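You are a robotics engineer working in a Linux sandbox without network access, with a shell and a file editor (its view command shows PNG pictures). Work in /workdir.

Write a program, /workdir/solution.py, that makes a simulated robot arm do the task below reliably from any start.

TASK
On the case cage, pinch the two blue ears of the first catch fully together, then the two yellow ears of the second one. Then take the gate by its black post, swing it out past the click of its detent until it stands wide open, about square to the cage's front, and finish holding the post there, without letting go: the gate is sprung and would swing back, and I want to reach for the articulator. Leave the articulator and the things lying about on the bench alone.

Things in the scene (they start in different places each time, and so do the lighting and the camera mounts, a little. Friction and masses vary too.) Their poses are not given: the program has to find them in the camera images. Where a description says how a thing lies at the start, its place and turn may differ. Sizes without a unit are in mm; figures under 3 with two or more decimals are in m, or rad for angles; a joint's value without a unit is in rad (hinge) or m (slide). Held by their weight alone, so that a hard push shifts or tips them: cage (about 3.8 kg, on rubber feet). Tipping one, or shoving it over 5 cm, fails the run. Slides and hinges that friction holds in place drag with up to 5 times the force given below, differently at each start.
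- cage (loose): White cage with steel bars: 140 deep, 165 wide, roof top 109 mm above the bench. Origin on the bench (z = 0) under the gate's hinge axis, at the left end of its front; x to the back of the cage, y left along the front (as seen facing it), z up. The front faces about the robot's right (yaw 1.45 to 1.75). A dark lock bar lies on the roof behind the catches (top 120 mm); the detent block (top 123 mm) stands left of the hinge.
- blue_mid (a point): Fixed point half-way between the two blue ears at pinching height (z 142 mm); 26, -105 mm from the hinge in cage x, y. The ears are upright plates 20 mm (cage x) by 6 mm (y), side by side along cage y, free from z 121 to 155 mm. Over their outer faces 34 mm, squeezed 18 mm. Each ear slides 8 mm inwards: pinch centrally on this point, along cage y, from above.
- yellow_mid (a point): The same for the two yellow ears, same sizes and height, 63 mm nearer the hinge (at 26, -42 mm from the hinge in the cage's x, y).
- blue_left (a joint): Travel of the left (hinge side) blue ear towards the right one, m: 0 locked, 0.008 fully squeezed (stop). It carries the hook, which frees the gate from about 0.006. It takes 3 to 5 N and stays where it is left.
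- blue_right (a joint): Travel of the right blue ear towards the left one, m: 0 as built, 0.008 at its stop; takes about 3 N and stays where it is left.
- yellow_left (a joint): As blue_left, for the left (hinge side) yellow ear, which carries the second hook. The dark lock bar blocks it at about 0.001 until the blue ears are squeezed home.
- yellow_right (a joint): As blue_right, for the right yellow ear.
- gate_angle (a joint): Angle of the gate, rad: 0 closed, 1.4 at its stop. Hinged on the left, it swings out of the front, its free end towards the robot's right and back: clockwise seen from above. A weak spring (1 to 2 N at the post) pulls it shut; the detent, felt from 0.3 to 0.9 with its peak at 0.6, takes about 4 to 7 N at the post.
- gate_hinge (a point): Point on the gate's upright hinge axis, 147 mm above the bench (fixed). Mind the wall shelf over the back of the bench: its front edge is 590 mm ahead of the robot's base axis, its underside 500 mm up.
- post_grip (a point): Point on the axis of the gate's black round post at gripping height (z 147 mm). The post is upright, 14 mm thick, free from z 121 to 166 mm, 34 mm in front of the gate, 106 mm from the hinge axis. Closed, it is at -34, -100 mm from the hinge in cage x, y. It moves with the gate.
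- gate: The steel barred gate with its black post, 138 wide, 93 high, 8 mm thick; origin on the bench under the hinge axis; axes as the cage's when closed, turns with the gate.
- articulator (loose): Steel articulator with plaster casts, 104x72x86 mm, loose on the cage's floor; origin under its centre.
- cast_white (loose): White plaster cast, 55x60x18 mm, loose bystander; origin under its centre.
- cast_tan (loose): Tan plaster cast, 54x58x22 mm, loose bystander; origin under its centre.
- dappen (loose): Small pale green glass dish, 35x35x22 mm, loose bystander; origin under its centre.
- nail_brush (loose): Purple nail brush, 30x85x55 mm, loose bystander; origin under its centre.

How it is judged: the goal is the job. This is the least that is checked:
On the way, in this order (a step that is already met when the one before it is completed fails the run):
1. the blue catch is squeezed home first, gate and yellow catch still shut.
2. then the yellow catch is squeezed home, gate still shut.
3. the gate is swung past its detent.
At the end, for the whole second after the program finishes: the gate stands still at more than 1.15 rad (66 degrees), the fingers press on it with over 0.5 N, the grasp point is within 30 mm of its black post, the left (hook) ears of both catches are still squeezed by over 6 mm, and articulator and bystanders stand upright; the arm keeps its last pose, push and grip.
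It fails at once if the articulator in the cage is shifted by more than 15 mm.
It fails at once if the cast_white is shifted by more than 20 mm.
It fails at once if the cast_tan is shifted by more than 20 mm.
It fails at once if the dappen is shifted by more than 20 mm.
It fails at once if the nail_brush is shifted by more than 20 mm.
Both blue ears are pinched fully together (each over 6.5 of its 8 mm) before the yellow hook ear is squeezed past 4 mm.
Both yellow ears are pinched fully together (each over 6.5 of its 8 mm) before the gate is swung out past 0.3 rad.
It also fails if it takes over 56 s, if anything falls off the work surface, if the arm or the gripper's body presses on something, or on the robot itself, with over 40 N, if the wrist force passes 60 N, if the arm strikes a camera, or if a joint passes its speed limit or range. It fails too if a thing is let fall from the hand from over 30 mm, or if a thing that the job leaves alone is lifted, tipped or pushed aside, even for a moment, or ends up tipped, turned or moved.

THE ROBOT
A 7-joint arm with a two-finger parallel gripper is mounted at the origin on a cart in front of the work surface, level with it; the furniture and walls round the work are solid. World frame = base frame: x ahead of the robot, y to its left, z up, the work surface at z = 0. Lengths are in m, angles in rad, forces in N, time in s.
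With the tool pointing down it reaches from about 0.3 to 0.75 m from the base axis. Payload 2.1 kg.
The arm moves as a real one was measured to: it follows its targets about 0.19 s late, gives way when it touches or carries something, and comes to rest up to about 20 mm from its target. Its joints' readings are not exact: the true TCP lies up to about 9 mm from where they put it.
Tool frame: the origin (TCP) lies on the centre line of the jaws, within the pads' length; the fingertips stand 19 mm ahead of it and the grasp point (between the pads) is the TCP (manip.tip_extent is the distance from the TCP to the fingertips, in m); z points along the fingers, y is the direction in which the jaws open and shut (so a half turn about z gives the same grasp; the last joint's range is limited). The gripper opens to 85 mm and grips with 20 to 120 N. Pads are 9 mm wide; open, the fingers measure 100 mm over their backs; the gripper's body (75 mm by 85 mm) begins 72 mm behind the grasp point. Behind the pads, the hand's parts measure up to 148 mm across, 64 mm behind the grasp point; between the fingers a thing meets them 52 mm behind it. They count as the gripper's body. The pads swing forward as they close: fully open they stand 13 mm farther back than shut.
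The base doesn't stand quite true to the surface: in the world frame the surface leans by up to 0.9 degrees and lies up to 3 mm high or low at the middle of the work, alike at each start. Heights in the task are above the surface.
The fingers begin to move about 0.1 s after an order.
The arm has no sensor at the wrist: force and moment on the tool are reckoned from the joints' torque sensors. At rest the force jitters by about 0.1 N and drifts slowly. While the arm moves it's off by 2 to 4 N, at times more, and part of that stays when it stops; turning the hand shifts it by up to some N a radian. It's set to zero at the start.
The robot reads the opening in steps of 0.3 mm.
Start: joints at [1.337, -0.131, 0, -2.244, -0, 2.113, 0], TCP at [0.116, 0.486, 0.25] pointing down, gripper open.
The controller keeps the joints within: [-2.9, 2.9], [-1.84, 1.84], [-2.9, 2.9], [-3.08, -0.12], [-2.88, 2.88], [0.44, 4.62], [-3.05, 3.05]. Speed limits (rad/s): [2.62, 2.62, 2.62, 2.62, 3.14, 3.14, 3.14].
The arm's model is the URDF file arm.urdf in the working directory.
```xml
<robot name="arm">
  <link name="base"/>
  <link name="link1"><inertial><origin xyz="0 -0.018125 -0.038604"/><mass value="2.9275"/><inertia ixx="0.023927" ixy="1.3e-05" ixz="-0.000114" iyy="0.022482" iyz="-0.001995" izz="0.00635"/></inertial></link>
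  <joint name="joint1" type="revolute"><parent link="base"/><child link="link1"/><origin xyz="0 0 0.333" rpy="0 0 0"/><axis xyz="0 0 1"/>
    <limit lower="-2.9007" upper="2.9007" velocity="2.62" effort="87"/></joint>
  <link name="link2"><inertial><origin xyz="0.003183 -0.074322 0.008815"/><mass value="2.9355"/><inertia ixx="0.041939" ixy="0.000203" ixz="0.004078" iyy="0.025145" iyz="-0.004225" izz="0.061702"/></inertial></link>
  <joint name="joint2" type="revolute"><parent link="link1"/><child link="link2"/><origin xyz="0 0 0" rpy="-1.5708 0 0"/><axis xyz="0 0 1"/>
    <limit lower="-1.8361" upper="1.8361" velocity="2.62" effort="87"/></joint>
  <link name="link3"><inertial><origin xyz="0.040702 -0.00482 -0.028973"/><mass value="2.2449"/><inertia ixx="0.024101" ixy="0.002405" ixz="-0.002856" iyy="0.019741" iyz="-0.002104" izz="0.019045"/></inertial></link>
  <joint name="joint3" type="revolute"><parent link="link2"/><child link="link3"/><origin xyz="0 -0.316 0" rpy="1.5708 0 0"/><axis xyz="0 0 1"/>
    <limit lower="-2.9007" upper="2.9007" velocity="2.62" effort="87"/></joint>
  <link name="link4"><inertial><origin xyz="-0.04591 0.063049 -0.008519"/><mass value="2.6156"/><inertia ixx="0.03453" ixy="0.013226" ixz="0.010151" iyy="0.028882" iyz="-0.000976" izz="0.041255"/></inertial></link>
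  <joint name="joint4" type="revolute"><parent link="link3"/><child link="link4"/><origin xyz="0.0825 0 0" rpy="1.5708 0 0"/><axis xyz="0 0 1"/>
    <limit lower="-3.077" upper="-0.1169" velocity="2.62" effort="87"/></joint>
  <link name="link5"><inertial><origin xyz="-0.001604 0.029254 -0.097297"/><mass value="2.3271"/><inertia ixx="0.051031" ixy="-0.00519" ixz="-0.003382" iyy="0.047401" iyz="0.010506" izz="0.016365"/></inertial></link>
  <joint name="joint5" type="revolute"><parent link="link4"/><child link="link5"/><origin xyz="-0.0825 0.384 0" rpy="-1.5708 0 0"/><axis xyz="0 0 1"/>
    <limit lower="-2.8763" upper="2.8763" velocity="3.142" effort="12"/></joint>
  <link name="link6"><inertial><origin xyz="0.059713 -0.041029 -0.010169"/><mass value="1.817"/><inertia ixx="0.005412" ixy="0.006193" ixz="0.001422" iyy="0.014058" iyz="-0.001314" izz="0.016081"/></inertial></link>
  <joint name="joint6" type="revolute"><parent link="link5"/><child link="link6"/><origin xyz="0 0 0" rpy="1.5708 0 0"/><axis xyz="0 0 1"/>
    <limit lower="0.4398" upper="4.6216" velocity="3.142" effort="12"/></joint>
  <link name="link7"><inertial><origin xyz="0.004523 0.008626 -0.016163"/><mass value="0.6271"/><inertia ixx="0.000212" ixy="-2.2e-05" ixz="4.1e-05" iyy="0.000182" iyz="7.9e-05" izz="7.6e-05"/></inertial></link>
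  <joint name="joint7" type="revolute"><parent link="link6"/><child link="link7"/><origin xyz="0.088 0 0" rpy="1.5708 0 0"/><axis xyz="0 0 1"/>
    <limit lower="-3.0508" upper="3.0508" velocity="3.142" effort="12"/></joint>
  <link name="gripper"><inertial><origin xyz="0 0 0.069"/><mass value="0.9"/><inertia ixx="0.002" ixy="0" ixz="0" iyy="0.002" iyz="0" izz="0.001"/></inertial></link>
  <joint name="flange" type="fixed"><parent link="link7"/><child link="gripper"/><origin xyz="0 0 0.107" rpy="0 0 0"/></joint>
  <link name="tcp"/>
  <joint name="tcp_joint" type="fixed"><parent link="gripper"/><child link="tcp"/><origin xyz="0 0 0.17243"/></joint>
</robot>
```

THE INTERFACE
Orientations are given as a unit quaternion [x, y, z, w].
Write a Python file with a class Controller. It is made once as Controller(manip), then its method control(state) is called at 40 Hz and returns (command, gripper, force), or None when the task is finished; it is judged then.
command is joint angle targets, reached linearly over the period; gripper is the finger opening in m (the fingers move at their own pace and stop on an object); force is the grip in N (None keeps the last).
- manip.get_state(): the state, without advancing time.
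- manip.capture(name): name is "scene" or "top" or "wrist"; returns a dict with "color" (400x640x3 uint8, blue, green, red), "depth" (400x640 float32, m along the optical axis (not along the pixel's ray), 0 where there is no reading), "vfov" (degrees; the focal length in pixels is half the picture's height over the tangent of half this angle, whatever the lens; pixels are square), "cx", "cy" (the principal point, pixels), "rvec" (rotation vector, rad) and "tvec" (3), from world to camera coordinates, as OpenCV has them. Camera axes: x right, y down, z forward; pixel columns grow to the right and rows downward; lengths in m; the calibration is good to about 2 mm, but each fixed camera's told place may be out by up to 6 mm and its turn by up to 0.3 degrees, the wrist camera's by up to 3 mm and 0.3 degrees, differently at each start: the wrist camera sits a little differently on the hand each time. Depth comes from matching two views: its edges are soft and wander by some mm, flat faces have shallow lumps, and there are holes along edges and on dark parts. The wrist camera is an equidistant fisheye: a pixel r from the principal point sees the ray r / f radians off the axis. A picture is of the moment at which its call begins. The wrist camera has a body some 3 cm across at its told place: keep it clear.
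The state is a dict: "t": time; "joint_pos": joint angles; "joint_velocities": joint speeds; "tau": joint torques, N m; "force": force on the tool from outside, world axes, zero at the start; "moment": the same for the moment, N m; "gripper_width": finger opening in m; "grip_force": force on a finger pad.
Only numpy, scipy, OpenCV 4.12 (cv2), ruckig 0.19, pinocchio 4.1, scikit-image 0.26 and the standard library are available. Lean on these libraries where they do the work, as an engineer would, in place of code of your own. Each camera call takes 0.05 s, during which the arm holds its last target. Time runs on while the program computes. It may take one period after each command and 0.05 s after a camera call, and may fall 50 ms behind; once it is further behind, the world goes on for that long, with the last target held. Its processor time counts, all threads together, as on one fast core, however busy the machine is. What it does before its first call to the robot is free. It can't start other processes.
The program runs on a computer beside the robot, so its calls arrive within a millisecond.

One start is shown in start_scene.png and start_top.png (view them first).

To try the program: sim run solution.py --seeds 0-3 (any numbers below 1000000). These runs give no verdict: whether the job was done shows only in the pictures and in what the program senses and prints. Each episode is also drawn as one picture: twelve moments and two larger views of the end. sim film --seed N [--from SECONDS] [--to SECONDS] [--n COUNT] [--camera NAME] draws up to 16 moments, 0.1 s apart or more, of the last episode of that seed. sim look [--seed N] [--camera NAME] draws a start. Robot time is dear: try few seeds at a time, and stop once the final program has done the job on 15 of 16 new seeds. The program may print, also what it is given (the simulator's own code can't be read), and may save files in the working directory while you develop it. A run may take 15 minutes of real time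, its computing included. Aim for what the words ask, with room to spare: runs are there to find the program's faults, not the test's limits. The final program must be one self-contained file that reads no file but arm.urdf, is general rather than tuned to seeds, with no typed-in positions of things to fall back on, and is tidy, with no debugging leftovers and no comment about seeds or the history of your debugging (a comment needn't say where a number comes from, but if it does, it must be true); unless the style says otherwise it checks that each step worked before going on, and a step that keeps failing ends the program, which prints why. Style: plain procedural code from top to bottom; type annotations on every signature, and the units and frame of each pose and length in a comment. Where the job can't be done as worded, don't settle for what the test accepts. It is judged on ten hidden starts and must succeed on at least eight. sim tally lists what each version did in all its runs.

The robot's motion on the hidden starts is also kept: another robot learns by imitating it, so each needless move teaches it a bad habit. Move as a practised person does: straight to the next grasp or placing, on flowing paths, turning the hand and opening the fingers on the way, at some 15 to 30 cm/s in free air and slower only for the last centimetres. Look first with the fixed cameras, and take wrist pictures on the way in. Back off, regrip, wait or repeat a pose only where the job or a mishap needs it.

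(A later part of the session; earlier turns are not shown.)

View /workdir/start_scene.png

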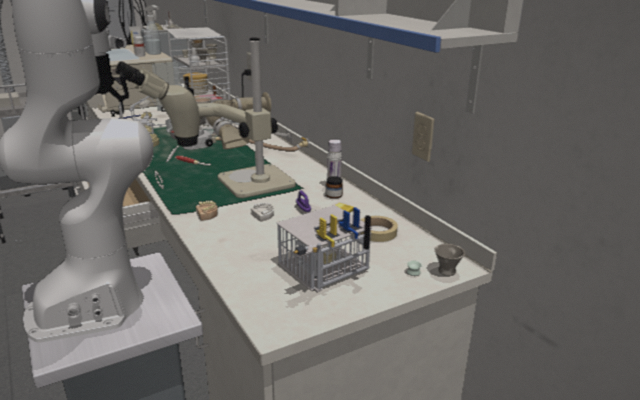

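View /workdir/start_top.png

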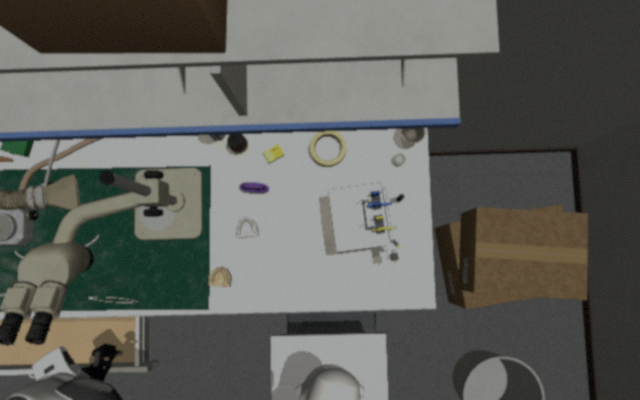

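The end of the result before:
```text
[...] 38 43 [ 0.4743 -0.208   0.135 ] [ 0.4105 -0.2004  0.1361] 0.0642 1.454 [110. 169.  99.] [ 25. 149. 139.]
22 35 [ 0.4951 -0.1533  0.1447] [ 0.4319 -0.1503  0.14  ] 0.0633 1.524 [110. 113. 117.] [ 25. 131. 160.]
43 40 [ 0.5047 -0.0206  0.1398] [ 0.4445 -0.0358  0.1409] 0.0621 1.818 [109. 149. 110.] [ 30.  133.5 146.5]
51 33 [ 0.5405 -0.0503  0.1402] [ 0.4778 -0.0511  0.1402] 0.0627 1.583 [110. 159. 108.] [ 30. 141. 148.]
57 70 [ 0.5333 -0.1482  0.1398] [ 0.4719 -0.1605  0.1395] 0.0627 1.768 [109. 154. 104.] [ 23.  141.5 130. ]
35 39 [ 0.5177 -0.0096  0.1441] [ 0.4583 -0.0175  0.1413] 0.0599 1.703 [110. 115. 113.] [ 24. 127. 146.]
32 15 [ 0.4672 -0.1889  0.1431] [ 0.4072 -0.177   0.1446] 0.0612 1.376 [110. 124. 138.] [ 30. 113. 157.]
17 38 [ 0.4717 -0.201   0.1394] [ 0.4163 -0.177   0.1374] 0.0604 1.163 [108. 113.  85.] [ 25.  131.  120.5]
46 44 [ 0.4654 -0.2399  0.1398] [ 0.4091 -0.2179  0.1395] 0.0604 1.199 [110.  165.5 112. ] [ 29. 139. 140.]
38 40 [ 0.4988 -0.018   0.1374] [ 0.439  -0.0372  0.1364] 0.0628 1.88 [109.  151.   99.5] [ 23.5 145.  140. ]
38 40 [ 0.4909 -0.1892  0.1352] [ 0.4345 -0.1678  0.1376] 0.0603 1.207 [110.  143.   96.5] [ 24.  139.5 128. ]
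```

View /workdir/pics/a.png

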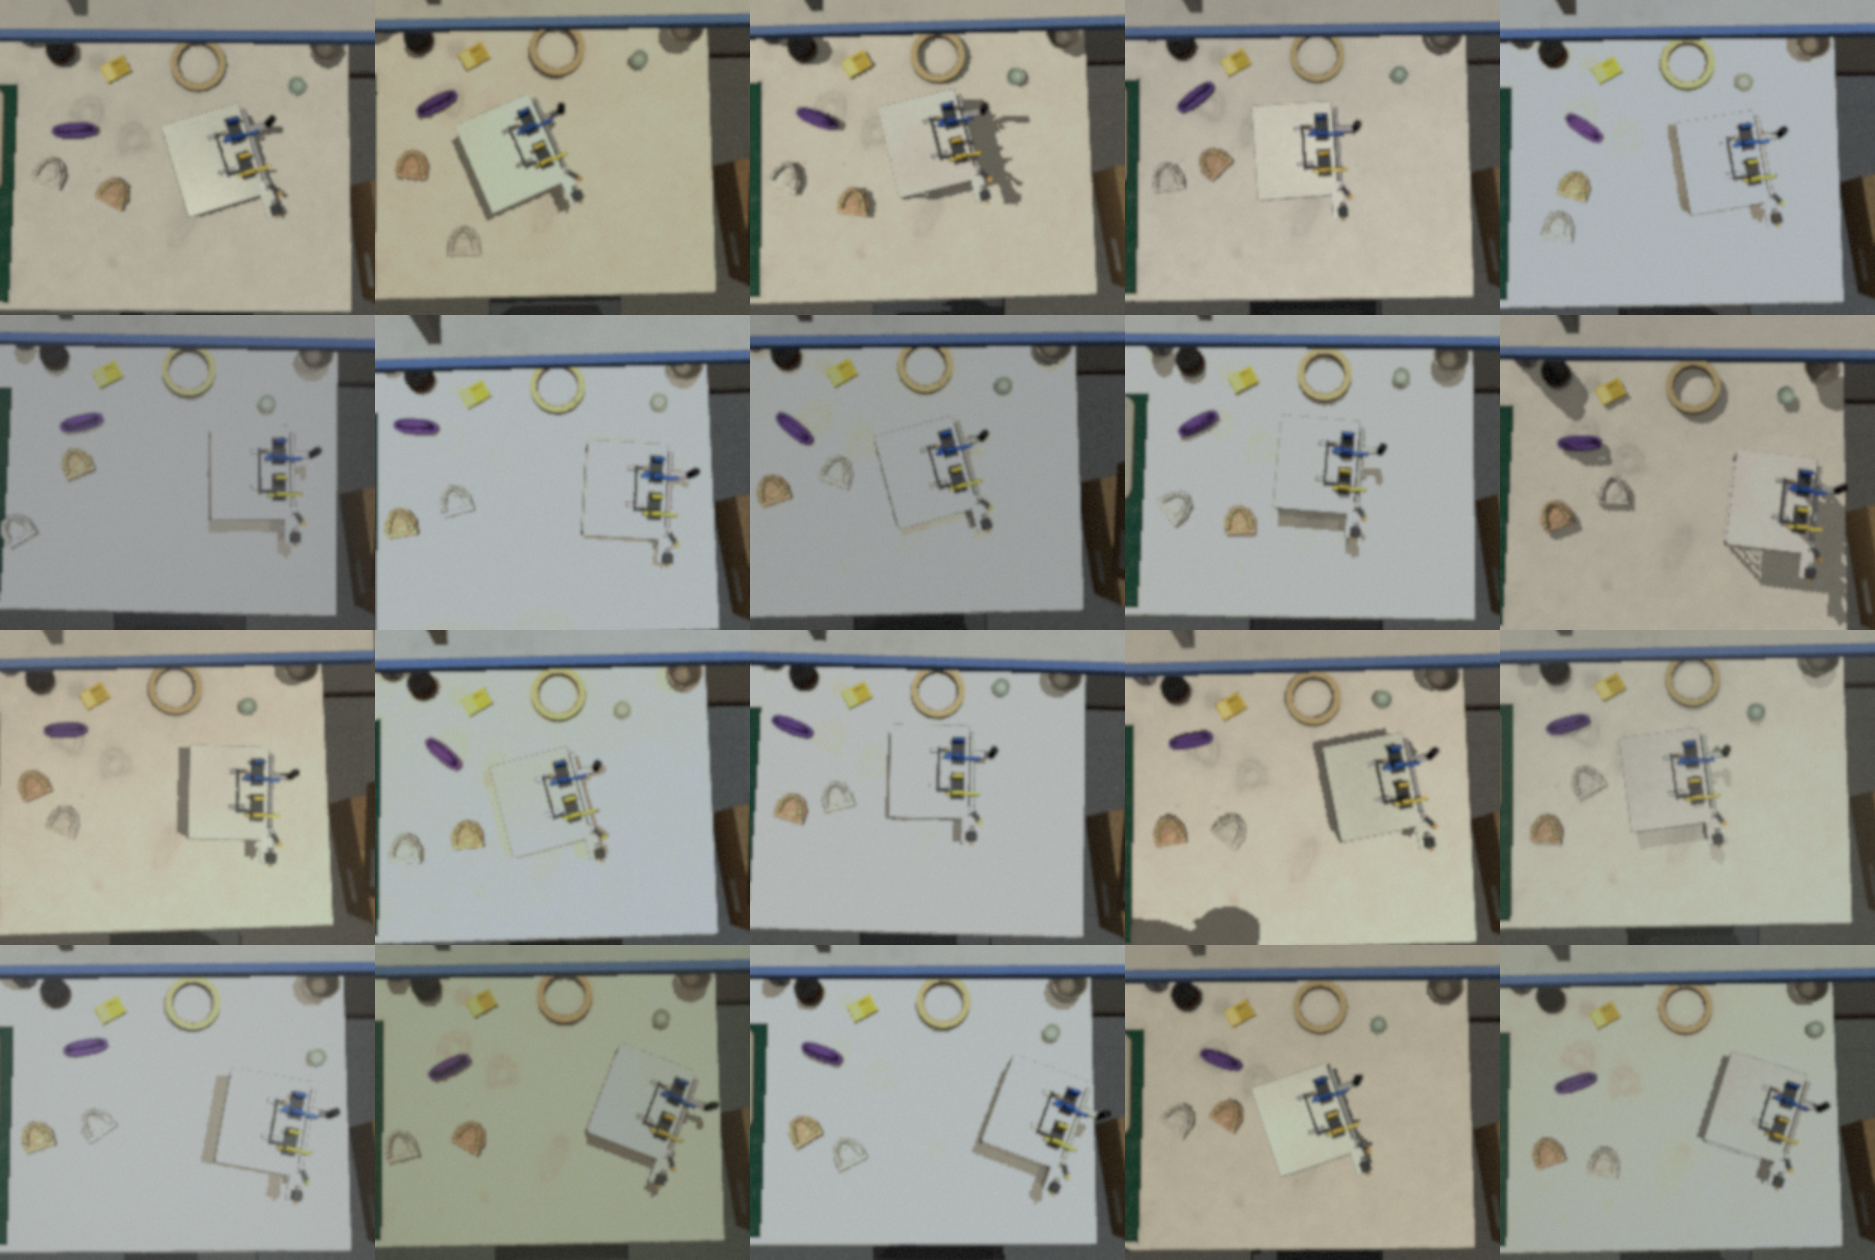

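```bash
cd /workdir; cat > dev/exp1.py <<'E'
import pickle,numpy as np,cv2,pinocchio as pin,time
from scipy.spatial.transform import Rotation as Ro
m=pin.buildModelFromUrdf('arm.urdf');dd=m.createData();F=m.getFrameId('tcp')
def fk(q):
    pin.framesForwardKinematics(m,dd,q);return dd.oMf[F].copy()
def ik(x,q):
    R=(Ro.from_euler('y',-x[4])*Ro.from_euler('z',x[3])*Ro.from_euler('x',np.pi)).as_matrix();q=q.copy();q[2]=0
    for _ in range(5):
        T=fk(q);e=np.r_[x[:3]-T.translation,pin.log3(R@T.rotation.T)]
        J=pin.computeFrameJacobian(m,dd,q,F,pin.LOCAL_WORLD_ALIGNED);k=[0,1,3,4,5,6]
        q[k]+=np.linalg.solve(J[:,k],e)
    return q
class Controller:
    def __init__(s,manip): s.m=manip;s.g=s.run();s.log=[];s.pics=[];s.w=.085
    def control(s,st):
        s.st=st;r=next(s.g,None)
        if r is not None:s.log.append((st,r[0].copy()))
        else: pickle.dump((s.log,s.pics),open('data/exp1_%d.pkl'%time.time(),'wb'))
        return r
    def snap(s,n='wrist'):
        st=s.m.get_state();s.pics.append((n,st,s.m.capture(n)))
    def go(s,x,T,hold=0):
        x0=s.x;n=int(T*40);x=np.array(x,float)
        for i in range(1,n+1+int(hold*40)):
            u=min(i/n,1);u=u**3*(10-15*u+6*u*u);s.x=x0+(x-x0)*u;s.q=ik(s.x,s.q);yield s.q,s.w,20.
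    def run(s):
        c=s.m.capture('top');s.pics.append(('top',s.st,c));R=cv2.Rodrigues(c['rvec'])[0]; t=c['tvec']; f=200/np.tan(np.radians(c['vfov']/2))
        D=c['depth']; vv,uu=np.mgrid[:400,:640]
        P=((np.stack([(uu-c['cx'])/f*D,(vv-c['cy'])/f*D,D],-1)-t)@R)
        hsv=cv2.cvtColor(c['color'],cv2.COLOR_BGR2HSV).astype(int)
        hi=(P[...,2]>.125)&(P[...,2]<.18)&(D>0)&(P[...,0]>.25)&(abs(P[...,1])<.35)
        b=hi&(abs(hsv[...,0]-108)<12)&(hsv[...,1]>100); y=hi&(abs(hsv[...,0]-25)<8)&(hsv[...,1]>110)
        pb=P[b].mean(0);py=P[y].mean(0); v=py-pb;yaw=np.arctan2(v[1],v[0])%(2*np.pi)-np.pi/2
        s.q=s.st['joint_pos'];s.x=np.r_[fk(s.q).translation,1.337,0];s.w=.055
        yield from s.go([pb[0]-.04,pb[1]+.03,.25,yaw,.1],3,.8);s.snap()
        yield from s.go([pb[0],pb[1],.22,yaw,.1],.8,.8);s.snap()
        yield from s.go([pb[0],pb[1],.195,yaw,.1],.6,.8);s.snap();s.snap('scene');s.snap('top')
        for d in ([-.004,0,0,0,0],[0,.004,0,0,0],[.004,0,0,0,0],[0,-.004,0,0,0]):
            yield from s.go(s.x+d,.3,.5)
        yield from s.go([py[0],py[1],.195,yaw,0],.8,.8);s.snap();s.snap('scene')
        for w in(.035,.018,0):
            s.w=w;yield from s.go(s.x,.1,.5);s.snap()
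E
sim run dev/exp1.py --seeds 0; cat > dev/v4.py <<'E'
import sys;sys.path.insert(0,'dev')
from exp1 import *
import glob
np.set_printoptions(precision=1,suppress=True,linewidth=220)
log,pics=pickle.load(open(sorted(glob.glob('data/exp1_*'))[-1],'rb'))
for st,q in log[::4]:
    print('%.2f'%st['t'],fk(q).translation*1e3,(fk(st['joint_pos']).translation-fk(q).translation)*1e3,(st['joint_pos']-q)*1e3,st['force'],'%.1f'%(st['gripper_width']*1e3))
w=[c for n,s,c in pics if n=='wrist']
def dz(c):
    D=c['depth'];z=cv2.applyColorMap(np.clip((D-.12)/.2*255,0,255).astype('u1'),cv2.COLORMAP_TURBO);z[D==0]=0;return z
cv2.imwrite('pics/a.png',np.vstack([np.hstack([c['color'] for c in w[:3]]),np.hstack([dz(c) for c in w[:3]]),np.hstack([c['color'] for c in (w[3],w[4],w[6])])]))
E
python3 dev/v4.py; python3 -c "import matplotlib"
```

View /workdir/pics/a.png

```text
seed 0: ran (15.25 s)
  peaks (forces smoothed over 0.04 s; joint_speed as a share of its limit): {'wrist_N': 0.8, 'joint_speed': 0.46}
seed 0 drawn, picture: /workdir/pics/film_21_0.png
1 run
0.00 [115.8 486.4 249.3] [-0.  0. -0.] [-0.   1.4  0.   2.1  0.  -2.6  0. ] [0. 0. 0.] 85.4
0.15 [116.1 486.1 249.3] [-0.3  0.4 -0. ] [ 0.6  2.3 -0.   3.   0.1 -2.7  1. ] [-0.  0. -0.] 85.4
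0.25 [117.3 484.4 249.3] [-1.4  2.  -0. ] [ 3.6  6.4  0.   7.5  0.4 -3.2  5.4] [-0.1 -0.2 -0.2] 72.0
0.35 [119.9 480.7 249.3] [-4.1  5.7 -0.1] [10.3 15.5  0.  17.3  1.2 -4.3 15.6] [-0.  -0.   0.1] 57.2
0.45 [124.5 474.3 249.3] [-8.7 11.7 -0.6] [21.8 30.8  0.  33.1  2.6 -6.1 33.3] [-0.2 -0.2  0.3] 55.0
0.55 [131.3 464.7 249.3] [-14.5  19.7  -2. ] [36.9 53.3  0.  54.4  4.6 -8.3 58.1] [-0.8 -0.1  0.1] 55.0
0.65 [140.5 451.9 249.3] [-19.8  28.9  -4.1] [ 52.6  81.2  -0.   79.1   7.2 -10.8  81.7] [-0.6  0.5  0.2] 55.0
0.75 [152.1 435.6 249.3] [-24.5  38.2  -6.1] [ 68.4 108.8   0.  102.7  10.6 -13.1 104.1] [-0.5  1.6 -0.9] 55.0
0.85 [166.1 416.  249.4] [-28.6  46.9  -7. ] [ 85.1 132.2  -0.1 122.5  14.3 -14.6 127.2] [-0.5  1.6  0.1] 55.0
0.95 [182.3 393.2 249.4] [-32.1  54.9  -6.9] [104.1 149.9  -0.7 136.7  16.6 -15.  152.1] [-0.8  0.7 -0.3] 55.0
1.05 [200.7 367.4 249.4] [-35.1  62.   -6.3] [125.5 161.3  -1.9 144.3  17.6 -14.2 179.1] [-0.6  1.6 -0.9] 55.0
1.15 [220.8 339.1 249.5] [-37.7  67.8  -5.4] [148.7 165.6  -3.4 144.6  17.8 -12.6 207.3] [-0.9  1.2 -1.3] 55.0
1.25 [242.5 308.8 249.5] [-39.8  72.4  -4.6] [172.7 162.   -5.2 137.5  17.2 -11.1 235.5] [-1.   0.5 -0.2] 55.0
1.35 [265.3 276.9 249.6] [-41.4  75.5  -4. ] [195.7 149.3  -7.2 123.2  15.8 -11.2 261.9] [-2.   0.3  0.3] 55.0
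1.45 [288.8 243.9 249.6] [-42.6  77.   -3.4] [215.4 126.8  -9.3 102.4  13.7 -14.4 284.2] [-1.3  1.8 -0.7] 55.0
1.55 [312.6 210.5 249.6] [-43.8  76.8  -2.9] [229.3  94.9 -11.2  76.7  10.9 -21.7 299.8] [-2.1  1.2 -0.6] 55.0
1.65 [336.3 177.2 249.7] [-45.1  75.   -2.2] [235.1  56.1 -12.5  48.    7.9 -33.4 306.6] [ 0.1  2.  -1.6] 55.0
1.75 [359.5 144.7 249.7] [-46.7  71.8  -1.5] [231.5  14.2 -13.1  18.6   4.5 -48.1 303.6] [-1.2  1.8 -2.3] 55.0
1.85 [381.7 113.5 249.8] [-47.1  68.   -0.6] [219.4 -25.7 -13.1 -10.2  -0.1 -56.8 291.8] [-1.5  0.7 -0.8] 55.0
1.95 [402.7  84.1 249.8] [-47.1  63.2   0.2] [200.6 -63.2 -13.1 -40.   -5.5 -57.3 272.6] [-0.9  2.  -1. ] 55.0
2.05 [422.   57.1 249.9] [-48.1  56.8  -0.2] [177.6 -98.8 -13.1 -73.7 -11.3 -49.9 248.3] [-1.8  1.2 -1.7] 55.0
2.15 [439.3  32.8 249.9] [-48.9  50.2  -0.7] [ 153.2 -123.4  -13.1 -100.3  -17.   -41.2  221.5] [-3.3  1.5 -2.6] 55.0
2.25 [454.5  11.5 249.9] [-47.8  43.7  -0.5] [ 129.8 -133.7  -13.1 -113.8  -22.3  -33.6  194.3] [-4.4  0.9 -1. ] 55.0
2.35 [467.3  -6.5 249.9] [-44.6  37.3  -0.2] [ 107.9 -131.   -13.1 -115.6  -25.7  -27.1  167.1] [-3.2  0.  -1.7] 55.0
2.45 [477.7 -21.  250. ] [-40.1  31.1  -0.4] [  87.9 -118.5  -13.1 -108.8  -25.7  -21.7  139.8] [-3.6  0.8 -1. ] 55.0
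2.55 [485.6 -32.2 250. ] [-34.8  24.6  -1.2] [  69.8 -100.2  -13.1  -96.2  -24.5  -17.6  113.6] [-2.8 -0.2 -1.1] 55.0
2.65 [491.3 -40.1 250. ] [-29.3  18.1  -2.3] [ 53.7 -79.4 -13.1 -80.4 -22.9 -15.   89.4] [-1.9 -0.  -1.2] 55.0
2.75 [494.9 -45.1 250. ] [-23.9  12.   -3.4] [ 39.9 -58.7 -13.1 -63.3 -21.4 -13.8  68. ] [-3.2 -0.3 -1.1] 55.0
2.85 [496.7 -47.7 250. ] [-19.    6.6  -4.3] [ 28.8 -40.3 -13.1 -46.8 -20.  -13.7  50. ] [-3.4 -0.6 -1.1] 55.0
2.95 [497.3 -48.6 250. ] [-15.    2.5  -4.8] [ 20.6 -25.5 -13.1 -33.  -19.  -13.8  36.4] [-2.6  0.1 -0.6] 55.0
3.05 [497.4 -48.7 250. ] [-12.1   0.   -5.1] [ 16.  -15.7 -13.1 -23.5 -18.4 -13.8  28. ] [-2.1  0.4 -1.3] 55.0
3.15 [497.4 -48.7 250. ] [-10.7  -0.7  -5.1] [ 14.8 -11.2 -13.1 -18.9 -18.3 -13.8  24.9] [-2.1  0.2 -1.6] 55.0
3.25 [497.4 -48.7 250. ] [-10.2  -0.8  -4.9] [ 14.8 -10.2 -13.1 -17.6 -18.3 -13.8  24.2] [-2.2  0.3 -1.1] 55.0
3.35 [497.4 -48.7 250. ] [-10.1  -0.8  -4.8] [ 14.8 -10.2 -13.1 -17.3 -18.3 -13.8  24. ] [-2.3  0.3 -1. ] 55.0
3.45 [497.4 -48.7 250. ] [-10.1  -0.8  -4.8] [ 14.8 -10.2 -13.1 -17.2 -18.3 -13.8  23.9] [-2.4  0.2 -1.2] 55.0
3.55 [497.4 -48.7 250. ] [-10.1  -0.8  -4.8] [ 14.8 -10.2 -13.1 -17.2 -18.3 -13.8  23.8] [-2.4  0.3 -1.1] 55.0
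3.65 [497.4 -48.7 250. ] [-10.1  -0.8  -4.8] [ 14.8 -10.2 -13.1 -17.2 -18.3 -13.8  23.8] [-2.6  0.4 -1.1] 55.0
3.75 [497.4 -48.7 250. ] [-10.1  -0.8  -4.8] [ 14.8 -10.2 -13.1 -17.2 -18.3 -13.8  23.8] [-2.4  0.3 -1.4] 55.0
3.85 [497.4 -48.7 250. ] [-10.1  -0.8  -4.8] [ 14.8 -10.3 -13.1 -17.3 -18.3 -13.8  23.8] [-2.6  0.3 -1.2] 55.0
4.00 [498.6 -49.6 249.1] [-11.3   0.1  -3.9] [ 16.4 -15.1 -13.1 -19.9 -18.5 -15.9  25.5] [-2.7  0.4 -1.3] 55.0
4.10 [503.  -52.9 245.8] [-15.6   3.4  -0.6] [ 22.2 -32.9 -13.1 -29.9 -19.4 -23.8  31.7] [-2.6  0.2 -1.2] 55.0
4.20 [510.5 -58.5 240.2] [-22.7   8.7   4.9] [ 31.2 -62.3 -13.1 -46.8 -20.8 -35.9  41.1] [-2.9  0.9 -0.9] 55.0
4.30 [519.7 -65.5 233.2] [-29.3  13.4  10.5] [ 38.7 -91.7 -13.1 -65.3 -22.1 -43.8  48.8] [-2.4  0.8 -1.2] 55.0
4.40 [528.4 -71.9 226.8] [-32.5  15.2  13.7] [  40.4 -107.8  -13.1  -77.9  -22.6  -43.9   50.5] [-3.9  0.4 -1.6] 55.0
4.50 [534.5 -76.5 222.2] [-31.1  13.2  12.5] [  35.8 -102.5  -13.1  -78.   -22.   -36.9   45.9] [-3.1 -0.  -0.4] 55.0
4.60 [537.1 -78.5 220.2] [-25.6   8.3   7.4] [ 27.2 -77.1 -13.1 -64.5 -20.7 -26.4  37. ] [-3.3 -0.1 -0.4] 55.0
4.70 [537.4 -78.7 220. ] [-18.8   3.1   0.6] [ 18.7 -44.1 -13.1 -44.6 -19.4 -17.3  28.4] [-3.9  0.2 -0.4] 55.0
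4.80 [537.4 -78.7 220. ] [-14.    0.   -4.5] [ 14.2 -19.4 -13.1 -28.7 -18.7 -13.2  24.1] [-3.8 -0.  -1.1] 55.0
4.90 [537.4 -78.7 220. ] [-11.4  -0.8  -6.8] [ 13.4  -6.9 -13.1 -19.5 -18.6 -12.8  23.3] [-3.8  0.2 -1.2] 55.0
5.00 [537.4 -78.7 220. ] [-10.2  -1.   -6.7] [ 13.4  -4.  -13.1 -15.8 -18.6 -12.8  23.3] [-4.4  0.2 -1.2] 55.0
5.10 [537.4 -78.7 220. ] [-9.5 -1.1 -6. ] [ 13.4  -4.  -13.1 -14.2 -18.6 -12.8  23.3] [-4.3 -0.  -1.1] 55.0
5.20 [537.4 -78.7 220. ] [-9.1 -1.1 -5.6] [ 13.4  -3.9 -13.1 -13.4 -18.6 -12.8  23.3] [-4.6 -0.2 -1.1] 55.0
5.30 [537.4 -78.7 220. ] [-9.1 -1.1 -5.5] [ 13.4  -4.  -13.1 -13.3 -18.6 -12.8  23.3] [-4.4 -0.1 -1.1] 55.0
5.40 [537.4 -78.7 220. ] [-9.1 -1.1 -5.5] [ 13.4  -4.  -13.1 -13.3 -18.6 -12.8  23.3] [-4.6 -0.1 -1.1] 55.0
5.50 [537.4 -78.7 220. ] [-9.1 -1.1 -5.5] [ 13.4  -4.  -13.1 -13.2 -18.6 -12.9  23.3] [-4.6 -0.2 -1.2] 55.0
5.65 [537.4 -78.7 218.4] [-9.1 -1.1 -3.9] [ 13.4  -6.1 -13.1 -11.3 -18.7 -16.9  23.3] [-4.6 -0.2 -0.9] 55.0
5.75 [537.4 -78.7 213.1] [-9.1 -1.1  1.3] [ 13.4 -13.  -13.1  -4.9 -18.9 -30.3  23.7] [-4.5 -0.3 -1.1] 55.0
5.85 [537.4 -78.7 205.6] [-9.1 -1.1  8.7] [ 13.3 -23.1 -13.1   3.9 -19.3 -49.4  24.1] [-4.5 -0.1 -0.8] 55.0
5.95 [537.4 -78.7 198.8] [-8.3 -1.2 13.7] [ 13.2 -28.5 -13.1  11.4 -19.5 -61.9  24.4] [-4.1 -0.6 -0.4] 55.0
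6.05 [537.4 -78.7 195.4] [-6.8 -1.4 12.6] [ 13.1 -23.6 -13.1  13.9 -19.3 -58.5  24.3] [-4.2 -0.  -0.1] 55.0
6.15 [537.4 -78.7 195. ] [-5.9 -1.6  6.2] [ 13.1 -11.4 -13.1  11.  -19.1 -44.5  24. ] [-3.4  0.6 -1.1] 55.0
6.25 [537.4 -78.7 195. ] [-5.5 -1.7  0.2] [ 13.1  -0.  -13.1   8.8 -19.1 -33.9  23.9] [-3.2  0.1 -1.6] 55.0
6.35 [537.4 -78.7 195. ] [-5.3 -1.7 -2.8] [ 13.1   6.5 -13.1   8.7 -19.1 -29.6  23.9] [-2.8  0.6 -1.2] 55.0
6.45 [537.4 -78.7 195. ] [-5.3 -1.7 -3.4] [ 13.1   7.7 -13.1   8.7 -19.1 -28.9  23.9] [-3.   0.5 -0.8] 55.0
6.55 [537.4 -78.7 195. ] [-5.2 -1.7 -3.4] [ 13.1   7.7 -13.1   8.7 -19.1 -28.5  23.9] [-2.9  0.4 -0.8] 55.0
6.65 [537.4 -78.7 195. ] [-5.2 -1.7 -3.4] [ 13.1   7.7 -13.1   8.7 -19.1 -28.4  23.9] [-3.1  0.4 -1. ] 55.0
6.75 [537.4 -78.7 195. ] [-5.2 -1.7 -3.4] [ 13.1   7.7 -13.1   8.7 -19.1 -28.4  23.9] [-2.9  0.6 -0.6] 55.0
6.85 [537.4 -78.7 195. ] [-5.2 -1.7 -3.4] [ 13.1   7.7 -13.1   8.7 -19.1 -28.4  23.9] [-2.9  0.4 -0.8] 55.0
6.95 [537.4 -78.7 195. ] [-5.1 -1.7 -3.4] [ 13.1   7.8 -13.1   8.7 -19.1 -28.4  23.9] [-3.1  0.6 -0.7] 55.0
7.20 [536.  -78.7 195. ] [-3.8 -1.7 -3.4] [ 13.5  11.5 -13.1  13.4 -19.2 -29.2  24.4] [-3.   0.6 -0.9] 55.0
7.30 [533.8 -78.7 195. ] [-1.6 -1.7 -3.4] [ 14.1  17.6 -13.1  20.8 -19.3 -30.6  25.1] [-3.   0.6 -0.8] 55.0
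7.40 [533.4 -78.7 195. ] [-1.2 -1.7 -3.4] [ 14.3  18.7 -13.1  22.1 -19.3 -30.9  25.1] [-2.9  0.4 -0.7] 55.0
7.50 [533.4 -78.7 195. ] [-1.5 -1.7 -3.7] [ 14.3  18.7 -13.1  21.5 -19.2 -30.9  24.8] [-2.6  0.3 -0.8] 55.0
7.60 [533.4 -78.7 195. ] [-1.8 -1.6 -4. ] [ 14.3  18.7 -13.1  20.8 -19.2 -30.9  24.7] [-2.5  0.6 -0.9] 55.0
7.70 [533.4 -78.7 195. ] [-1.9 -1.6 -4.2] [ 14.3  18.7 -13.1  20.5 -19.2 -30.9  24.7] [-2.4  0.7 -0.9] 55.0
7.80 [533.4 -78.7 195. ] [-1.9 -1.6 -4.2] [ 14.3  18.7 -13.1  20.4 -19.2 -30.9  24.7] [-2.2  0.8 -1. ] 55.0
7.90 [533.4 -78.7 195. ] [-1.9 -1.6 -4.2] [ 14.2  18.7 -13.1  20.5 -19.2 -30.9  24.6] [-2.4  0.8 -1.1] 55.0
8.00 [533.4 -77.3 195. ] [-1.9 -3.  -4.2] [ 11.6  19.3 -13.1  21.2 -18.8 -31.1  21.8] [-2.3  0.9 -1. ] 55.0
8.10 [533.4 -75.1 195. ] [-1.9 -5.2 -4.2] [  7.5  20.2 -13.1  22.3 -18.2 -31.3  17.2] [-2.2  1.  -0.9] 55.0
8.20 [533.4 -74.7 195. ] [-2.  -5.3 -4.3] [  6.7  20.4 -12.5  22.4 -18.1 -31.4  16.3] [-2.2  0.5 -1. ] 55.0
8.30 [533.4 -74.7 195. ] [-2.  -4.4 -4.4] [  6.7  20.4 -10.9  22.1 -18.  -31.4  16.3] [-2.5  0.5 -0.9] 55.0
8.40 [533.4 -74.7 195. ] [-2.  -3.7 -4.5] [  6.7  20.4  -9.6  21.9 -17.9 -31.4  16.3] [-2.8  0.2 -0.7] 55.0
8.50 [533.4 -74.7 195. ] [-2.  -3.5 -4.5] [  6.7  20.4  -9.3  21.8 -17.9 -31.4  16.3] [-2.6  0.3 -0.6] 55.0
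8.60 [533.4 -74.7 195. ] [-2.  -3.5 -4.5] [  6.7  20.4  -9.2  21.8 -17.9 -31.4  16.3] [-2.8  0.1 -0.5] 55.0
8.70 [533.4 -74.7 195. ] [-2.  -3.5 -4.5] [  6.6  20.3  -9.3  21.7 -17.9 -31.4  16.3] [-2.7  0.1 -0.6] 55.0
8.80 [534.8 -74.7 195. ] [-3.3 -3.5 -4.5] [  6.3  16.6  -9.2  17.1 -17.8 -30.6  15.9] [-2.7  0.1 -0.5] 55.0
8.90 [537.  -74.7 195. ] [-5.5 -3.5 -4.5] [  5.7  10.5  -9.3   9.7 -17.7 -29.1  15.2] [-2.9  0.1 -0.8] 55.0
9.00 [537.4 -74.7 195. ] [-5.7 -3.5 -4.4] [  5.6   9.4  -9.2   8.3 -17.7 -28.1  15.1] [-3.  -0.  -0.6] 55.0
9.10 [537.4 -74.7 195. ] [-5.5 -3.5 -4.3] [  5.6   9.4  -9.1   8.3 -17.7 -27.3  15.1] [-3.2  0.  -0.7] 55.0
9.20 [537.4 -74.7 195. ] [-5.4 -3.4 -4.3] [  5.6   9.4  -9.    8.3 -17.7 -27.1  15.1] [-3.2 -0.1 -0.6] 55.0
9.30 [537.4 -74.7 195. ] [-5.4 -3.4 -4.3] [  5.6   9.4  -9.    8.3 -17.7 -27.   15.1] [-3.1 -0.2 -0.6] 55.0
9.40 [537.4 -74.7 195. ] [-5.4 -3.4 -4.3] [  5.6   9.4  -9.    8.3 -17.7 -27.   15.1] [-3.  -0.2 -0.6] 55.0
9.50 [537.4 -74.7 195. ] [-5.4 -3.4 -4.3] [  5.6   9.4  -9.    8.2 -17.7 -27.   15.1] [-3.3 -0.2 -0.7] 55.0
9.60 [537.4 -76.1 195. ] [-5.4 -2.  -4.3] [  8.2   8.8  -9.    7.6 -18.  -26.8  17.9] [-3.1 -0.1 -0.5] 55.0
9.70 [537.4 -78.3 195. ] [-5.4  0.2 -4.3] [ 12.3   7.9  -9.    6.4 -18.6 -26.5  22.5] [-3.2 -0.2 -0.5] 55.0
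9.80 [537.4 -78.7 195. ] [-5.4  0.6 -4.3] [ 13.1   7.7  -9.    6.2 -18.7 -26.3  23.3] [-3.1 -0.1 -0.7] 55.0
9.90 [537.4 -78.7 195. ] [-5.4  0.5 -4.3] [ 12.8   7.7  -9.    6.2 -18.7 -26.2  23.3] [-3.2 -0.1 -0.5] 55.0
10.00 [537.4 -78.7 195. ] [-5.4  0.2 -4.3] [ 12.3   7.7  -9.    6.2 -18.7 -26.2  23.3] [-3.2 -0.5 -0.4] 55.0
10.10 [537.4 -78.7 195. ] [-5.4  0.  -4.3] [ 12.    7.7  -9.    6.2 -18.7 -26.2  23.3] [-3.3 -0.3 -0.2] 55.0
10.20 [537.4 -78.7 195. ] [-5.4  0.  -4.3] [ 12.    7.7  -9.    6.2 -18.7 -26.2  23.4] [-3.2 -0.2 -0.3] 55.0
10.30 [537.4 -78.7 195. ] [-5.4  0.  -4.3] [ 12.    7.8  -9.    6.2 -18.7 -26.2  23.4] [-3.2 -0.2 -0.2] 55.0
10.40 [535.7 -79.3 195. ] [-3.7  0.6 -4.3] [ 13.5  10.6  -9.    8.7 -18.2 -22.9  24.4] [-3.2 -0.1 -0.4] 55.0
10.50 [529.2 -81.5 195. ] [ 2.7  2.7 -4.3] [ 18.8  21.1  -9.   18.  -16.2 -10.9  28.5] [-3.2  0.  -0.2] 55.0
10.60 [518.1 -85.2 195. ] [13.8  5.8 -4.3] [ 27.3  38.9  -9.   33.8 -12.6   9.9  35.3] [-2.9  0.3  0.1] 55.0
10.70 [504.5 -89.8 195. ] [26.   8.3 -5.2] [35.  60.1 -9.  50.3 -7.8 35.3 40.4] [-2.2  0.6  0.3] 55.0
10.80 [491.8 -94.1 195. ] [33.4  8.7 -7.7] [37.8 76.3 -8.9 58.9 -2.8 54.7 40.9] [-2.3  0.6  0.3] 55.0
10.90 [482.9 -97.1 195. ] [ 31.9   7.  -10. ] [33.9 79.5 -9.  57.4  1.  53.7 36. ] [-2.6  0.9  0. ] 55.0
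11.00 [479.  -98.4 195. ] [ 24.2   3.7 -10.5] [24.8 69.3 -9.  47.2  2.7 39.9 27.4] [-2.4  0.7 -1.6] 55.0
11.10 [478.6 -98.5 195. ] [15.3  0.6 -9.4] [15.3 52.6 -9.  33.4  2.8 24.7 19.2] [-3.5 -0.5 -1.5] 55.0
11.20 [478.6 -98.5 195. ] [ 9.9 -0.7 -7.8] [10.5 38.9 -9.  22.7  2.8 17.2 15.2] [-3.8 -0.2 -1.8] 55.0
11.30 [478.6 -98.5 195. ] [ 7.7 -0.6 -6.7] [ 9.9 31.  -9.  16.6  2.8 15.5 14.7] [-4.2  0.  -1.7] 55.0
11.40 [478.6 -98.5 195. ] [ 6.8 -0.4 -6.5] [ 9.9 28.3 -9.  13.9  2.8 15.5 14.7] [-4.3 -0.3 -1.7] 55.0
11.50 [478.6 -98.5 195. ] [ 6.5 -0.3 -6.8] [ 9.9 28.2 -9.  13.2  2.9 15.5 14.7] [-4.1 -0.1 -2.1] 55.0
11.60 [478.6 -98.5 195. ] [ 6.3 -0.3 -6.9] [ 9.9 28.2 -9.  12.7  2.8 15.5 14.7] [-4.1  0.  -1.9] 55.0
11.70 [478.6 -98.5 195. ] [ 6.3 -0.3 -7. ] [ 9.9 28.2 -9.  12.7  2.8 15.5 14.7] [-4.1 -0.1 -2.1] 55.0
11.80 [478.6 -98.5 195. ] [ 6.3 -0.3 -7. ] [ 9.9 28.2 -9.  12.7  2.8 15.5 14.7] [-3.8 -0.1 -1.8] 55.0
11.90 [478.6 -98.5 195. ] [ 6.3 -0.3 -7. ] [ 9.9 28.2 -9.  12.7  2.8 15.5 14.7] [-3.9 -0.1 -2. ] 55.0
12.10 [478.6 -98.5 195. ] [ 6.3 -0.3 -7. ] [ 9.9 28.2 -9.  12.7  2.8 15.5 14.7] [-4.  -0.2 -2.1] 55.0
12.20 [478.6 -98.5 195. ] [ 6.3 -0.3 -7. ] [ 9.9 28.2 -9.  12.6  2.8 15.5 14.7] [-3.8 -0.  -2. ] 41.6
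12.30 [478.6 -98.5 195. ] [ 6.3 -0.3 -7. ] [ 9.9 28.1 -9.  12.6  2.9 15.5 14.7] [-4.  0. -2.] 35.0
12.40 [478.6 -98.5 195. ] [ 6.3 -0.3 -7. ] [ 9.9 28.2 -9.  12.6  2.8 15.5 14.7] [-4.  -0.  -1.8] 35.0
12.50 [478.6 -98.5 195. ] [ 6.3 -0.3 -7. ] [ 9.9 28.2 -9.  12.6  2.8 15.5 14.7] [-3.8 -0.1 -1.8] 35.0
12.60 [478.6 -98.5 195. ] [ 6.3 -0.3 -7. ] [ 9.9 28.1 -9.  12.6  2.8 15.5 14.7] [-3.7 -0.1 -1.9] 35.0
12.75 [478.6 -98.5 195. ] [ 6.3 -0.3 -7. ] [ 9.9 28.2 -9.  12.6  2.9 15.5 14.7] [-4.  -0.1 -1.9] 35.0
12.85 [478.6 -98.5 195. ] [ 6.3 -0.3 -7. ] [ 9.9 28.1 -9.  12.6  2.8 15.5 14.7] [-3.9 -0.  -2. ] 21.6
12.95 [478.6 -98.5 195. ] [ 6.3 -0.3 -7. ] [ 9.9 28.2 -9.  12.6  2.8 15.5 14.7] [-4. -0. -2.] 17.9
13.05 [478.6 -98.5 195. ] [ 6.3 -0.3 -7. ] [ 9.9 28.2 -9.  12.6  2.8 15.5 14.7] [-3.9 -0.  -1.9] 17.9
13.15 [478.6 -98.5 195. ] [ 6.3 -0.3 -7. ] [ 9.9 28.2 -9.  12.6  2.8 15.5 14.7] [-3.7 -0.1 -2. ] 17.9
13.25 [478.6 -98.5 195. ] [ 6.3 -0.3 -7. ] [ 9.9 28.2 -9.  12.6  2.8 15.5 14.7] [-3.9 -0.1 -1.8] 17.9
13.40 [478.6 -98.5 195. ] [ 6.3 -0.3 -7. ] [ 9.9 28.2 -9.  12.6  2.8 15.5 14.7] [-4.  -0.1 -1.9] 17.9
13.50 [478.6 -98.5 195. ] [ 6.3 -0.3 -7. ] [ 9.9 28.2 -9.  12.6  2.8 15.5 14.7] [-3.9 -0.1 -1.9] 4.6
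13.60 [478.6 -98.5 195. ] [ 6.3 -0.3 -7. ] [ 9.9 28.1 -9.  12.6  2.9 15.5 14.7] [-4.  -0.1 -1.9] 0.0
13.70 [478.6 -98.5 195. ] [ 6.3 -0.3 -7. ] [ 9.9 28.2 -9.  12.6  2.8 15.5 14.7] [-3.8 -0.  -1.9] 0.0
13.80 [478.6 -98.5 195. ] [ 6.3 -0.3 -7. ] [ 9.9 28.2 -9.  12.6  2.8 15.5 14.7] [-4.  -0.1 -1.9] 0.0
Traceback (most recent call last):
  File "<string>", line 1, in <module>
    import matplotlib
ModuleNotFoundError: No module named 'matplotlib'
```

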